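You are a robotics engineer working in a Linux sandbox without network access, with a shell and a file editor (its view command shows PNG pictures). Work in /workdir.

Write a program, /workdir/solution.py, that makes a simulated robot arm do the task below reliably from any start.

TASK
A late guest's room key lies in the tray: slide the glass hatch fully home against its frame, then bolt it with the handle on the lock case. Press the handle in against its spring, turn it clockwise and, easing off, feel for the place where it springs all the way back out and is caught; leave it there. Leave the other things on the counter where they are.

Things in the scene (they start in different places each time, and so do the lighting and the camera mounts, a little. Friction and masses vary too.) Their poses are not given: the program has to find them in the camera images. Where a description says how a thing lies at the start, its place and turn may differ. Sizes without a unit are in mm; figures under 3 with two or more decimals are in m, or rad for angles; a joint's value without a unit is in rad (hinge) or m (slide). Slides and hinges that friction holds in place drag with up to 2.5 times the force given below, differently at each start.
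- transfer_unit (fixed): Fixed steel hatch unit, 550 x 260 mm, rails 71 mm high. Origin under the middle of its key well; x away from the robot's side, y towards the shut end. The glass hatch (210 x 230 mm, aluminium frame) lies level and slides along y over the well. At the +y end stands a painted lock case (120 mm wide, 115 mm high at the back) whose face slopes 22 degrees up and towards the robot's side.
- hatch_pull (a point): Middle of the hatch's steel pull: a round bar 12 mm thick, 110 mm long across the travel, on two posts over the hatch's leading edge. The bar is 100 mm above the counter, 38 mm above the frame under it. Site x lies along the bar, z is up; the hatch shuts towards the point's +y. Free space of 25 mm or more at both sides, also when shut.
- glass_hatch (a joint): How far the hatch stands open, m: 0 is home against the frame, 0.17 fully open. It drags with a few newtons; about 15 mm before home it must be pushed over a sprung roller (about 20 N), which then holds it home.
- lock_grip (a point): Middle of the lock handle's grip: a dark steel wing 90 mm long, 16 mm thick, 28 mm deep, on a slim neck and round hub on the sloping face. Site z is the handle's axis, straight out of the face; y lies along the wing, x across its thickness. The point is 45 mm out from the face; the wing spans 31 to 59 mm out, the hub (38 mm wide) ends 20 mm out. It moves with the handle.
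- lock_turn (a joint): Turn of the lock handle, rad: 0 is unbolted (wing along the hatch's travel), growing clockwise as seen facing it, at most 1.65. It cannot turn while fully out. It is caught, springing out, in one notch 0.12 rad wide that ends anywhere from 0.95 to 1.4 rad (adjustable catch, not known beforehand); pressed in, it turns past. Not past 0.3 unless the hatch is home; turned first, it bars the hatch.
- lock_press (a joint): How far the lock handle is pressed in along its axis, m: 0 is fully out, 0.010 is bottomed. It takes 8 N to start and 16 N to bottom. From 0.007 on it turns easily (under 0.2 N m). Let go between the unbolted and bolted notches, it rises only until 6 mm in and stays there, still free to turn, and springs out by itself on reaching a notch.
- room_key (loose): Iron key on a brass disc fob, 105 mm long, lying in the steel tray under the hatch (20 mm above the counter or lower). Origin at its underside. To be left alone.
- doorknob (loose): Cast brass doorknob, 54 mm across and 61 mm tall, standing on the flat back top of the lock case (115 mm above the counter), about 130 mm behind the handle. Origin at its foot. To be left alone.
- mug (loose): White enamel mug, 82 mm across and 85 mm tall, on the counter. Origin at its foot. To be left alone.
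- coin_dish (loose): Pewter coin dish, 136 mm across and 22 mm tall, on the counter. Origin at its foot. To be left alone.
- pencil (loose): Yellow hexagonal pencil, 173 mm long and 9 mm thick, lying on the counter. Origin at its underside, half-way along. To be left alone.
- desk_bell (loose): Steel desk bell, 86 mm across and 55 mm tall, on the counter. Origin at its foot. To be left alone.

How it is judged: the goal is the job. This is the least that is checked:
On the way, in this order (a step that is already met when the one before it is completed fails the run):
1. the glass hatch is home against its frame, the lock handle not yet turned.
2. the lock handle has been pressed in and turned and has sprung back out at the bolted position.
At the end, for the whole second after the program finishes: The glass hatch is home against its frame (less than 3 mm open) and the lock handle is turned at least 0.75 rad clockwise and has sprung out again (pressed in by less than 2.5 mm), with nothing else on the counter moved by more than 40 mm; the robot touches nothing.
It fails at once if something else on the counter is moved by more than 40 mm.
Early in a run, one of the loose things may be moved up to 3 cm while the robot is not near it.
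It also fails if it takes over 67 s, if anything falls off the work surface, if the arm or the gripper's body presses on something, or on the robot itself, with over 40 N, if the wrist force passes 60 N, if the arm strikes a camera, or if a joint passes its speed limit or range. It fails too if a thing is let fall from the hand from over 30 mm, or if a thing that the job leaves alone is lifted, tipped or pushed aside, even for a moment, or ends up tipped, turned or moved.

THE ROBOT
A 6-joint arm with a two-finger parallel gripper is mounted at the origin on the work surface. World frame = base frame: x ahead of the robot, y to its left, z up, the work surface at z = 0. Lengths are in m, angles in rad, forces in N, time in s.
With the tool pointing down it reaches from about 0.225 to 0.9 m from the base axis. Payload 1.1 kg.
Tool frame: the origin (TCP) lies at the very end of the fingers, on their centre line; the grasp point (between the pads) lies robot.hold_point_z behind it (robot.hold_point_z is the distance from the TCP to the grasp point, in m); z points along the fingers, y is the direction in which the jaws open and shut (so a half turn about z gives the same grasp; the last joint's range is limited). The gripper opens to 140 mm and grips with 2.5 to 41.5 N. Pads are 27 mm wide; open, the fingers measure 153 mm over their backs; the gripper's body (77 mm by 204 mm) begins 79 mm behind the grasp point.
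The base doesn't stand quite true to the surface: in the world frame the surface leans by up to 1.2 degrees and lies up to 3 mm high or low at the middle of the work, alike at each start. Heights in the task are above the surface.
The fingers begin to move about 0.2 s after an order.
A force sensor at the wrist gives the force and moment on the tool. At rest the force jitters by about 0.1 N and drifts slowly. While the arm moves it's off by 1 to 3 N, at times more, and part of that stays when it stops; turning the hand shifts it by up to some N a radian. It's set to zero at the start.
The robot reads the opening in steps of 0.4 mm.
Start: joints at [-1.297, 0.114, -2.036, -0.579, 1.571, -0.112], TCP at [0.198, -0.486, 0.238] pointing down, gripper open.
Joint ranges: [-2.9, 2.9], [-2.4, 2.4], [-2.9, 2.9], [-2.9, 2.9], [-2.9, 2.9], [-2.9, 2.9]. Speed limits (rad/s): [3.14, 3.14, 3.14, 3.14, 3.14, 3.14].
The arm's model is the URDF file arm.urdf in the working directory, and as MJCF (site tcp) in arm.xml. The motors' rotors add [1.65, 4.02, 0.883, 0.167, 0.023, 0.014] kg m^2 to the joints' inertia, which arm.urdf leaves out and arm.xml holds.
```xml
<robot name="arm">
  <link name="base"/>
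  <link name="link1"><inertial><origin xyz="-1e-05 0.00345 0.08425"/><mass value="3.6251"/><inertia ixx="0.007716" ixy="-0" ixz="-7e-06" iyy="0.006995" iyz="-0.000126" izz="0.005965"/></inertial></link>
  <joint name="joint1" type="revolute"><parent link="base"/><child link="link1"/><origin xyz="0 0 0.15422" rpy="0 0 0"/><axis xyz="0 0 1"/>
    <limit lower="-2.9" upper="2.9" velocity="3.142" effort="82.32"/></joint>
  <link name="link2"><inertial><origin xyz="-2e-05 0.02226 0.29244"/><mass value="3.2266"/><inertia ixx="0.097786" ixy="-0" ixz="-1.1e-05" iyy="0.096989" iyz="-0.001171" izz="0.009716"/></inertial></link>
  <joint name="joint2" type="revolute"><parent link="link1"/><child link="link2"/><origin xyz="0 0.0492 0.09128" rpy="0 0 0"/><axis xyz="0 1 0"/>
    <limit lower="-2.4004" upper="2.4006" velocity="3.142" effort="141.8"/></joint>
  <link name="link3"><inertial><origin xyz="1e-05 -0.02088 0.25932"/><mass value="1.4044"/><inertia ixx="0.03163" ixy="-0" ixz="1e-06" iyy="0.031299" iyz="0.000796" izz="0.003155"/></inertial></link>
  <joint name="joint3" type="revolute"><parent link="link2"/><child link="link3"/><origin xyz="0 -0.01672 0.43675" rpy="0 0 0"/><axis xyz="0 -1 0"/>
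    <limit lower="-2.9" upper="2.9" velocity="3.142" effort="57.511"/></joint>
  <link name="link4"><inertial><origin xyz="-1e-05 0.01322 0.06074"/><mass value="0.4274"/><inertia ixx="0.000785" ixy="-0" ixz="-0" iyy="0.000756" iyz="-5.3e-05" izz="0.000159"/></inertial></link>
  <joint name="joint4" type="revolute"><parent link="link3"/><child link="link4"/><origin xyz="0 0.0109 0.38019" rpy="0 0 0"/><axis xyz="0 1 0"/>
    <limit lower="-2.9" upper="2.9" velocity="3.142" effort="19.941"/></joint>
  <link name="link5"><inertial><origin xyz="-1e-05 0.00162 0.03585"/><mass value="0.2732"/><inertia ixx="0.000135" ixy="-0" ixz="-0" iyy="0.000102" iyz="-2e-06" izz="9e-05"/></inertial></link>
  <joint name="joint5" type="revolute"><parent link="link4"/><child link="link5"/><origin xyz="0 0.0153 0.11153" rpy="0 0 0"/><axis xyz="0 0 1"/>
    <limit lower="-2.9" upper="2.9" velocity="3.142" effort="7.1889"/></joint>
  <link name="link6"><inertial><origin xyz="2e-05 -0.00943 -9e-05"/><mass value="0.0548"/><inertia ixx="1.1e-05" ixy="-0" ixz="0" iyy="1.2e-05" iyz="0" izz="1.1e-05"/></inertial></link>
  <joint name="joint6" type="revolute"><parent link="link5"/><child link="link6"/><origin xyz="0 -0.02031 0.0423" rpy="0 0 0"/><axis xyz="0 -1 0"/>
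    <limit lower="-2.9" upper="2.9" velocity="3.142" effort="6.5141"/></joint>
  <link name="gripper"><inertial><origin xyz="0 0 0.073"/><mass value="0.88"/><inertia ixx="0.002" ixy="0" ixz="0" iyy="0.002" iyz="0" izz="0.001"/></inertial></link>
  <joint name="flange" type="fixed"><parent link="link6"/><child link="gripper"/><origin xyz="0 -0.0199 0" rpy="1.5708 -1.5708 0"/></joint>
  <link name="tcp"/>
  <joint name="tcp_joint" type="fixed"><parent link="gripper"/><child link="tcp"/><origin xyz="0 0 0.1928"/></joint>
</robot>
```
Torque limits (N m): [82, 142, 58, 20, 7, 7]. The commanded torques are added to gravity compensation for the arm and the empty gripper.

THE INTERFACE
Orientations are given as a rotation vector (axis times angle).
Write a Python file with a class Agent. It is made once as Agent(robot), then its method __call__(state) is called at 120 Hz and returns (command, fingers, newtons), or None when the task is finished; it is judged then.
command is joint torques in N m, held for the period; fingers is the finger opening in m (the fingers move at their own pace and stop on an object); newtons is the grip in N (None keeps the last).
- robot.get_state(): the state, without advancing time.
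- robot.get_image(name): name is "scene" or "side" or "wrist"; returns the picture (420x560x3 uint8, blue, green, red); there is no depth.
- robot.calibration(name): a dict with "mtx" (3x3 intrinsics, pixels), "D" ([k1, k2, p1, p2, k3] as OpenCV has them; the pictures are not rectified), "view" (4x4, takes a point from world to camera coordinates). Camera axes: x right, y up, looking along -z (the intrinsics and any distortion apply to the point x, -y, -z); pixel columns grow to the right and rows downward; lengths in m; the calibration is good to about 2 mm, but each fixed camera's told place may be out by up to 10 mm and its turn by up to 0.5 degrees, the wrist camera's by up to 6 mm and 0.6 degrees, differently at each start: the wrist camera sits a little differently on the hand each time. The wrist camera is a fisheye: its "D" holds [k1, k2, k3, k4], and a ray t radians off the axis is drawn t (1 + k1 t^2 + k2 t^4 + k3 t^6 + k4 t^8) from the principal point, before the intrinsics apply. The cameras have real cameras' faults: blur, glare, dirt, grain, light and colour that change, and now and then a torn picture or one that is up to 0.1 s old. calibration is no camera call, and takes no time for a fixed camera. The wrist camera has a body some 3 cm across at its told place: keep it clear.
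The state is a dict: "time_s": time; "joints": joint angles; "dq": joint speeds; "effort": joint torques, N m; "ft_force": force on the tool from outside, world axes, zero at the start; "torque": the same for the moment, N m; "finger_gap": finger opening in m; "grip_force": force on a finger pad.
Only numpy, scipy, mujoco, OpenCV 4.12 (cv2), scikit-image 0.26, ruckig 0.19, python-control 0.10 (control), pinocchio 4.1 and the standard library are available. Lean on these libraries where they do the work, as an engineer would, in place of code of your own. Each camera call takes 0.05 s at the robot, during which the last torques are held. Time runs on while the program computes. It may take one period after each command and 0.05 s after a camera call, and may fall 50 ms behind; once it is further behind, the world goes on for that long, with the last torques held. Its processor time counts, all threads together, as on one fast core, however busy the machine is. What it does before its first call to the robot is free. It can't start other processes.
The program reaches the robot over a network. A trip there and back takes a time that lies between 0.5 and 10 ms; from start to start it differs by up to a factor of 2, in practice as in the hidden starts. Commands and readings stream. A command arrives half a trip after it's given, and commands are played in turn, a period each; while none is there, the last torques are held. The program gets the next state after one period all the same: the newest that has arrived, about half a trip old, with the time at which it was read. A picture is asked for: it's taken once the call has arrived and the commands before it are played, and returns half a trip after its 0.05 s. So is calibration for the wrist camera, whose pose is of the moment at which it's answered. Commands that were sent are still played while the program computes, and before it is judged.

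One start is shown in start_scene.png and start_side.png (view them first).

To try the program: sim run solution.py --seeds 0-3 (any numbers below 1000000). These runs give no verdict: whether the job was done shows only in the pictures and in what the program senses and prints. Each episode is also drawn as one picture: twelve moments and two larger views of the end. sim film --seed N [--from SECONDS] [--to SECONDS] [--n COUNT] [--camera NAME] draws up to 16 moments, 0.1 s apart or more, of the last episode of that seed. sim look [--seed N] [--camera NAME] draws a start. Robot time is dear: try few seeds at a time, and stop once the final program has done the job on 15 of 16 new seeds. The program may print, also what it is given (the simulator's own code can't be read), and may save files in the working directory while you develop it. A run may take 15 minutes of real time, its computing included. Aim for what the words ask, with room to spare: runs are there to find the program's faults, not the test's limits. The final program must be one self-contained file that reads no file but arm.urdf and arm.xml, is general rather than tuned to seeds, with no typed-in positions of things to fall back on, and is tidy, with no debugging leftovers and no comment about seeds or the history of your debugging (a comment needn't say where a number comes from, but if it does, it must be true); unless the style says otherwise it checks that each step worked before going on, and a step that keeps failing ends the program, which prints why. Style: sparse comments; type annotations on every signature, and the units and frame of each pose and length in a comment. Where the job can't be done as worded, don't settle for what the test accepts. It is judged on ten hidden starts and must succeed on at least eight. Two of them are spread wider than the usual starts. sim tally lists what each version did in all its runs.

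View /workdir/start_scene.png

View /workdir/start_side.png

```bash
cd /workdir; ls -la; cat arm.xml; sim --help; nproc
```

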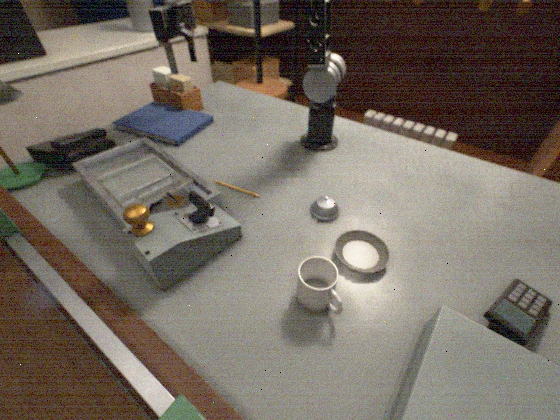

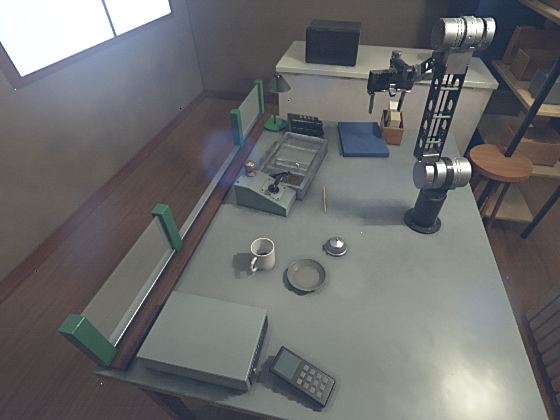

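```text
total 836
drwxr-xr-x  3 agent agent   4096 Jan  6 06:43 .
drwxr-xr-x 23 root  root    4096 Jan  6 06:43 ..
-rw-r--r--  1 agent agent   3032 Jan  1  1970 arm.urdf
-rw-r--r--  1 agent agent   2071 Jan  1  1970 arm.xml
drwxr-xr-x  2 agent agent   4096 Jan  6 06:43 pics
-rw-r--r--  1 agent agent 514120 Jan  1  1970 start_scene.png
-rw-r--r--  1 agent agent 318186 Jan  1  1970 start_side.png
<mujoco model="arm">
  <compiler angle="radian" eulerseq="XYZ"/>
  <worldbody>
    <body name="link1" pos="0 0 0.15422" euler="0 0 0">
      <joint name="joint1" axis="0 0 1" range="-2.9 2.9" armature="1.65"/>
      <inertial pos="-1e-05 0.00345 0.08425" mass="3.6251" fullinertia="0.007716 0.006995 0.005965 -0 -7e-06 -0.000126"/>
      <body name="link2" pos="0 0.0492 0.09128" euler="0 0 0">
        <joint name="joint2" axis="0 1 0" range="-2.4004 2.4006" armature="4.02"/>
        <inertial pos="-2e-05 0.02226 0.29244" mass="3.2266" fullinertia="0.097786 0.096989 0.009716 -0 -1.1e-05 -0.001171"/>
        <body name="link3" pos="0 -0.01672 0.43675" euler="0 0 0">
          <joint name="joint3" axis="0 -1 0" range="-2.9 2.9" armature="0.883"/>
          <inertial pos="1e-05 -0.02088 0.25932" mass="1.4044" fullinertia="0.03163 0.031299 0.003155 -0 1e-06 0.000796"/>
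          <body name="link4" pos="0 0.0109 0.38019" euler="0 0 0">
            <joint name="joint4" axis="0 1 0" range="-2.9 2.9" armature="0.167"/>
            <inertial pos="-1e-05 0.01322 0.06074" mass="0.4274" fullinertia="0.000785 0.000756 0.000159 -0 -0 -5.3e-05"/>
            <body name="link5" pos="0 0.0153 0.11153" euler="0 0 0">
              <joint name="joint5" axis="0 0 1" range="-2.9 2.9" armature="0.0232"/>
              <inertial pos="-1e-05 0.00162 0.03585" mass="0.2732" fullinertia="0.000135 0.000102 9e-05 -0 -0 -2e-06"/>
              <body name="link6" pos="0 -0.02031 0.0423" euler="0 0 0">
                <joint name="joint6" axis="0 -1 0" range="-2.9 2.9" armature="0.0136"/>
                <inertial pos="2e-05 -0.00943 -9e-05" mass="0.0548" fullinertia="1.1e-05 1.2e-05 1.1e-05 -0 0 0"/>
                <body name="gripper" pos="0 -0.0199 0" euler="1.5708 -1.5708 0">
                  <inertial pos="0 0 0.073" mass="0.88" diaginertia="0.002 0.002 0.001"/>
                  <site name="tcp" pos="0 0 0.1928"/>
                </body>
              </body>
            </body>
          </body>
        </body>
      </body>
    </body>
  </worldbody>
</mujoco>usage: sim [-h] {run,look,film,tally} ...

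positional arguments:
  {run,look,film,tally}

options:
  -h, --help            show this help message and exit
4
```

```bash
cd /workdir; for c in run look film tally; do sim $c --help; done; ls pics; python -c "
import cv2
for n in ['scene','side']:
    print(cv2.imread(f'start_{n}.png').shape)
"; for s in 0 1 2 3; do sim look --seed $s; done
```

```text
usage: sim run [-h] [--seeds SEEDS] [--film] program

positional arguments:
  program

options:
  -h, --help     show this help message and exit
  --seeds SEEDS
  --film
usage: sim look [-h] [--seed SEED] [--camera CAMERA]

options:
  -h, --help       show this help message and exit
  --seed SEED
  --camera CAMERA
usage: sim film [-h] [--seed SEED] [--from START] [--to STOP] [--n N]
                [--camera CAMERA]

options:
  -h, --help       show this help message and exit
  --seed SEED
  --from START
  --to STOP
  --n N
  --camera CAMERA
usage: sim tally [-h] [program]

positional arguments:
  program

options:
  -h, --help  show this help message and exit
(420, 560, 3)
(420, 560, 3)
picture: /workdir/pics/look_1.png
picture: /workdir/pics/look_2.png
picture: /workdir/pics/look_3.png
picture: /workdir/pics/look_4.png
```

```bash
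cd /workdir; python -c "
import cv2,numpy as np
a=[cv2.imread(f'pics/look_{n}.png') for n in (1,2,3,4)]
print(a[0].shape)
cv2.imwrite('v.png',np.vstack(a))
"
```

View /workdir/v.png

```text
(420, 560, 3)
```

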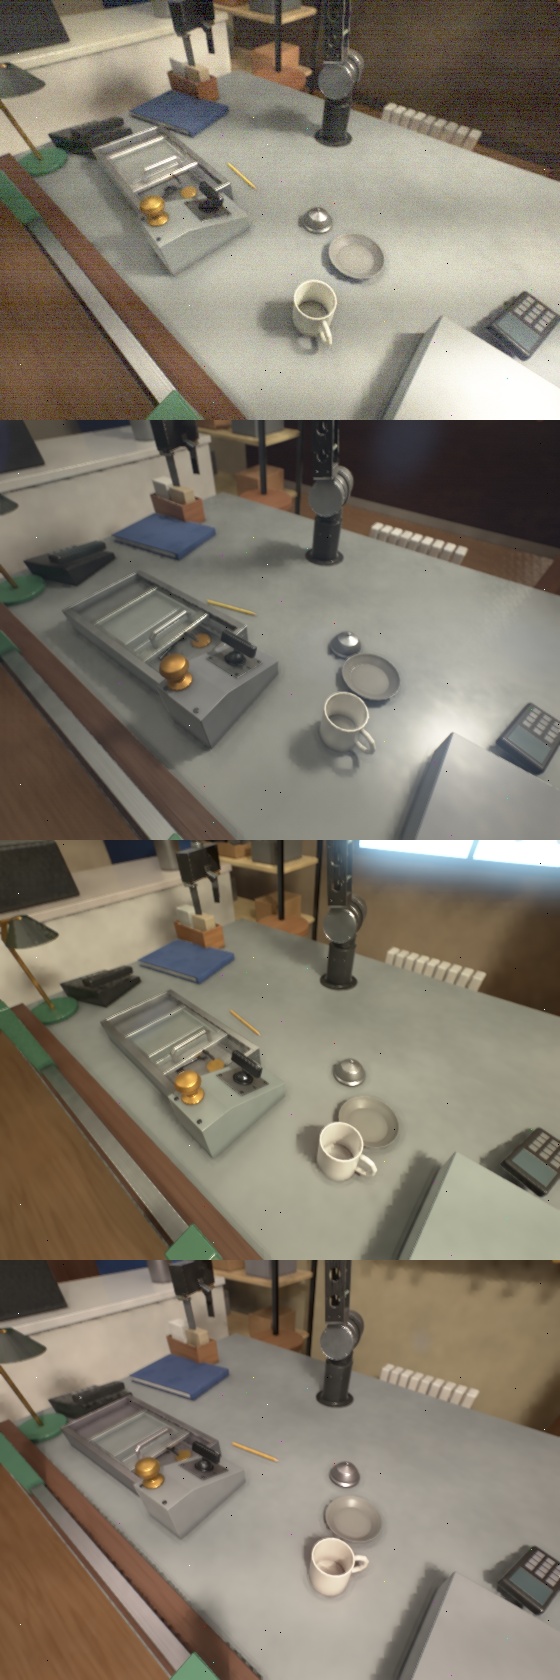

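```bash
cd /workdir; mkdir -p data; cat > probe.py <<'E'
import numpy as np, cv2, pickle
class Agent:
    def __init__(s, robot):
        s.r=robot
        np.set_printoptions(precision=4,suppress=True)
        print([a for a in dir(robot) if not a.startswith('_')], robot.hold_point_z)
        print(robot.get_state())
        d={}
        for n in ['scene','side','wrist']:
            c=robot.calibration(n); print(n,c); print(np.linalg.inv(c['view']))
            d[n]=(c,robot.get_image(n))
            cv2.imwrite(f'data/p_{n}.png',d[n][1])
        d['state']=robot.get_state()
        pickle.dump(d,open('data/probe.pkl','wb'))
    def __call__(s,st):
        print(st)
        return None
E
sim run probe.py --seeds 0; ls data
```

```text
seed 0: ran (1.46 s)
  peaks (forces smoothed over 0.04 s; joint_speed as a share of its limit): {'wrist_N': 0.07, 'joint_speed': 0.0}
  printed:
    ['Unreachable', 'calibration', 'get_image', 'get_state', 'hold_point_z'] 0.0115
    {'time_s': 0.0, 'joints': array([-1.297 ,  0.1145, -2.0369, -0.5778,  1.5708, -0.112 ]), 'dq': array([ 0.0005, -0.0003, -0.0011, -0.0004, -0.0009, -0.    ]), 'effort': array([  0.2667, -12.8047,  10.172 ,  -2.168 ,   0.0035,   0.0173]), 'ft_force': array([0., 0., 0.]), 'torque': array([-0.0001, -0.0008,  0.0005]), 'grip_force': 0.0, 'finger_gap': 0.139827}
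    scene {'mtx': array([[287.7,   0. , 279.5],
           [  0. , 287.7, 209.5],
           [  0. ,   0. ,   1. ]]), 'D': array([-0.0076,  0.0103,  0.    ,  0.    ,  0.    ]), 'view': array([[-0.6468,  0.7626,  0.0078,  0.2018],
           [-0.5306, -0.4574,  0.7136,  0.27  ],
           [ 0.5478,  0.4574,  0.7005, -1.1293],
           [ 0.    ,  0.    ,  0.    ,  1.    ]])}
    [[-0.6468 -0.5306  0.5478  0.8924]
     [ 0.7626 -0.4574  0.4574  0.4862]
     [ 0.0078  0.7136  0.7005  0.5969]
     [ 0.      0.      0.      1.    ]]
    side {'mtx': array([[303.8175,   0.    , 294.9817],
           [  0.    , 303.8175, 212.7492],
           [  0.    ,   0.    ,   1.    ]]), 'D': array([0., 0., 0., 0., 0.]), 'view': array([[-0.972 , -0.2326,  0.0323,  0.5296],
           [ 0.1805, -0.6519,  0.7365, -0.0656],
           [-0.1503,  0.7217,  0.6757, -1.2334],
           [ 0.    ,  0.    ,  0.    ,  1.    ]])}
    [[-0.972   0.1805 -0.1503  0.3413]
     [-0.2326 -0.6519  0.7217  0.9706]
     [ 0.0323  0.7365  0.6757  0.8646]
     [ 0.      0.      0.      1.    ]]
    wrist {'mtx': array([[366.8875,   0.    , 279.5   ],
           [  0.    , 366.625 , 209.5   ],
           [  0.    ,   0.    ,   1.    ]]), 'D': array([-0.012,  0.   ,  0.   ,  0.   ]), 'view': array([[-0.9263, -0.3767,  0.0003, -0.0077],
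           [ 0.3652, -0.8984, -0.2437, -0.4749],
           [ 0.0921, -0.2257,  0.9698, -0.5412],
           [ 0.    ,  0.    ,  0.    ,  1.    ]])}
    [[-0.9263  0.3652  0.0921  0.2161]
     [-0.3767 -0.8984 -0.2257 -0.5517]
     [ 0.0003 -0.2437  0.9698  0.4091]
     [ 0.      0.      0.      1.    ]]
    {'time_s': 0.1583, 'joints': array([-1.297 ,  0.1145, -2.037 , -0.5778,  1.5708, -0.112 ]), 'dq': array([-0.0003, -0.0006, -0.0007, -0.0006,  0.0002, -0.0002]), 'effort': array([  0.2726, -12.8892,  10.0901,  -2.0661,   0.0212,  -0.0233]), 'ft_force': array([-0.1231,  0.11  , -0.236 ]), 'torque': array([-0.0087,  0.0004, -0.0108]), 'grip_force': 0.0, 'finger_gap': 0.139827}
1 run
p_scene.png
p_side.png
p_wrist.png
probe.pkl
```

View /workdir/data/p_wrist.png

```bash
cd /workdir; cat > t.py <<'E'
import numpy as np, mujoco, pickle, cv2
np.set_printoptions(precision=4,suppress=True)
d=pickle.load(open('data/probe.pkl','rb'))
m=mujoco.MjModel.from_xml_path('arm.xml');D=mujoco.MjData(m)
D.qpos[:]=d['state']['joints'];mujoco.mj_forward(m,D)
T=np.eye(4);T[:3,:3]=D.site_xmat[0].reshape(3,3);T[:3,3]=D.site_xpos[0];print(T)
print(np.linalg.inv(T)@np.linalg.inv(d['wrist'][0]['view']))
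print(D.qfrc_bias)
c=d['scene'][0];W=np.linalg.inv(c['view'])
for u,v,z in [(153,207,.155),(210,195,.12),(160,160,.1),(172,272,0),(95,155,.07)]:
    r=W[:3,:3]@np.array([(u-279.5)/287.7,-(v-209.5)/287.7,-1]);print(W[:3,3]+r*(z-W[2,3])/r[2])
E
python t.py
```

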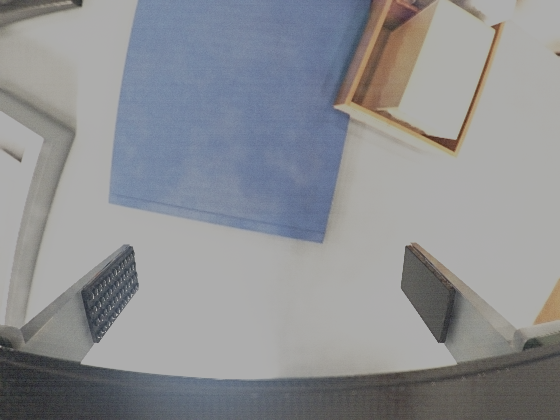

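```text
[[ 0.3763 -0.9265 -0.0008  0.1973]
 [-0.9265 -0.3763  0.0028 -0.4857]
 [-0.0028 -0.0003 -1.      0.2374]
 [ 0.      0.      0.      1.    ]]
[[ 0.0004  0.9705  0.241   0.0678]
 [ 1.     -0.0003 -0.0007  0.0074]
 [-0.0007  0.241  -0.9705 -0.1719]
 [ 0.      0.      0.      1.    ]]
[  0.     -12.6886  10.1443  -2.0575  -0.      -0.    ]
[ 0.7227 -0.0184  0.155 ]
[0.5931 0.0105 0.12  ]
[ 0.5756 -0.2432  0.1   ]
[0.7597 0.0391 0.    ]
[ 0.6767 -0.4682  0.07  ]
```

```bash
cd /workdir; cat > gather.py <<'E'
import numpy as np, cv2, pickle, mujoco, time, glob
from scipy.spatial.transform import Rotation as Rot
DT=1/120
def down(yaw,pitch=0,roll=0):
    return (Rot.from_euler('y',pitch)*Rot.from_euler('x',roll)*Rot.from_euler('z',yaw)).as_matrix()@np.diag([1.,-1,-1])
class Agent:
    def __init__(s, robot):
        s.r=robot; s.m=mujoco.MjModel.from_xml_path('arm.xml'); s.d=mujoco.MjData(s.m)
        s.m.opt.gravity[:]=0
        s.g=None; s.log=[]; s.views=[]; s.I=np.zeros(6)
    def fk(s,q):
        s.d.qpos[:]=q; mujoco.mj_kinematics(s.m,s.d); mujoco.mj_comPos(s.m,s.d)
        J=np.zeros((6,6)); mujoco.mj_jacSite(s.m,s.d,J[:3],J[3:],0)
        return s.d.site_xpos[0].copy(),s.d.site_xmat[0].reshape(3,3).copy(),J
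    def ik(s,p,R,q):
        q=q.copy()
        for _ in range(100):
            a,B,J=s.fk(q); e=np.r_[p-a,Rot.from_matrix(R@B.T).as_rotvec()]
            dq=np.linalg.solve(J.T@J+1e-5*np.eye(6),J.T@e); q+=dq/max(1,abs(dq).max()/.3)
            if abs(e).max()<1e-6: break
        return q
    def ctl(s,q,v,a):
        st=s.st; d=s.d; d.qpos[:]=st['joints']; d.qvel[:]=v; mujoco.mj_forward(s.m,d)
        M=np.zeros((6,6)); mujoco.mj_fullM(s.m,d,M) if not hasattr(d,'qM') else mujoco.mj_fullM(s.m,M,d.qM)
        e=q-st['joints']; w=20
        s.I+=e*DT*5
        tau=M@(a+w*w*(e+s.I)+1.6*w*(v-st['dq']))+d.qfrc_bias
        s.log.append(np.r_[st['time_s'],q,v,a,st['joints'],st['dq'],tau,st['effort'],st['ft_force'],st['torque']])
        return tau,0.14,None
    def move(s,q1):
        q0=s.q; T=max(0.9,abs(q1-q0).max()/0.7); n=int(T/DT)
        for i in range(1,n+1):
            u=i/n; D=q1-q0
            yield s.ctl(q0+D*(10*u**3-15*u**4+6*u**5),D*30*u*u*(1-u)**2/T,D*60*u*(1-u)*(1-2*u)/T/T)
        s.q=q1
        for i in range(40): yield s.ctl(q1,0*q1,0*q1)
    def snap(s,n):
        q=s.st['joints']; im=s.r.get_image(n); c=s.r.calibration(n)
        s.views.append(dict(name=n,im=im,cal=c,q=q,q2=s.r.get_state()['joints']))
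    def run(s):
        s.q=s.st['joints'].copy()
        for n in ['scene','side']: s.snap(n)
        yield from s.move(s.ik(np.array([.25,-.48,.36]),s.fk(s.q)[1],s.q))
        for p,R in [((.62,-.17,.38),down(0)),((.64,-.3,.22),down(0)),((.64,-.15,.24),down(0)),((.64,0,.26),down(0)),
                    ((.42,-.0,.22),down(0,-.7)),((.42,-.25,.2),down(0,-.7)),((.6,-.2,.24),down(0,0,.6)),((.6,.15,.22),down(0,0,-.7)),((.55,.0,.23),down(1.57,-.38)),((.6,-.15,.26),down(1.57))]:
            yield from s.move(s.ik(np.array(p),R,s.q))
            s.snap('wrist')
            for i in range(10): yield s.ctl(s.q,0*s.q,0*s.q)
        for n in ['scene','side']: s.snap(n)
        pickle.dump((s.views,np.array(s.log)),open(f"data/g{len(glob.glob('data/g*.pkl'))}.pkl",'wb'))
    def __call__(s,st):
        s.st=st
        if s.g is None: s.g=s.run()
        return next(s.g,None)
E
python -c "
import mujoco;print(mujoco.__version__, mujoco.mj_fullM.__doc__)
import gather,numpy as np
a=gather.Agent(None);a.st=dict(joints=np.zeros(6),dq=np.zeros(6),time_s=0,effort=np.zeros(6),ft_force=np.zeros(3),torque=np.zeros(3));print(a.ctl(np.zeros(6),np.zeros(6),np.zeros(6)))
" && sim run gather.py --seeds 1
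```

```text
3.10.0 mj_fullM(m: mujoco._structs.MjModel, d: mujoco._structs.MjData, dst: typing.Annotated[numpy.typing.NDArray[numpy.float64], "[m, n]", "flags.writeable", "flags.c_contiguous"]) -> None

Convert sparse inertia matrix into full (i.e. dense) matrix.

Traceback (most recent call last):
  File "<string>", line 4, in <module>
    a=gather.Agent(None);a.st=dict(joints=np.zeros(6),dq=np.zeros(6),time_s=0,effort=np.zeros(6),ft_force=np.zeros(3),torque=np.zeros(3));print(a.ctl(np.zeros(6),np.zeros(6),np.zeros(6)))
                                                                                                                                                ~~~~~^^^^^^^^^^^^^^^^^^^^^^^^^^^^^^^^^^^^^
  File "/workdir/gather.py", line 24, in ctl
    M=np.zeros((6,6)); mujoco.mj_fullM(s.m,d,M) if not hasattr(d,'qM') else mujoco.mj_fullM(s.m,M,d.qM)
                                                                            ~~~~~~~~~~~~~~~^^^^^^^^^^^^
TypeError: mj_fullM(): incompatible function arguments. The following argument types are supported:
    1. (m: mujoco._structs.MjModel, d: mujoco._structs.MjData, dst: typing.Annotated[numpy.typing.NDArray[numpy.float64], "[m, n]", "flags.writeable", "flags.c_contiguous"]) -> None

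Invoked with: <mujoco._structs.MjModel object at 0x7f60d136b470>, array([[0., 0., 0., 0., 0., 0.],
       [0., 0., 0., 0., 0., 0.],
       [0., 0., 0., 0., 0., 0.],
       [0., 0., 0., 0., 0., 0.],
       [0., 0., 0., 0., 0., 0.],
       [0., 0., 0., 0., 0., 0.]]), array([ 1.69283004e+00,  6.57077989e+00, -7.12720655e-02,  1.43632360e+00,
       -1.07566419e+00, -1.93770468e-03,  1.98500248e-01, -1.11347693e-01,
        2.03073860e-01,  3.18564595e-03,  3.66287095e-02,  1.55086130e-02,
       -5.38363151e-02,  9.78659422e-02,  7.51306319e-03,  1.46120005e-02,
        1.46677568e-07, -1.01124178e-03,  1.00936668e-03, -1.00721263e-03,
       -1.42732141e-07])
```

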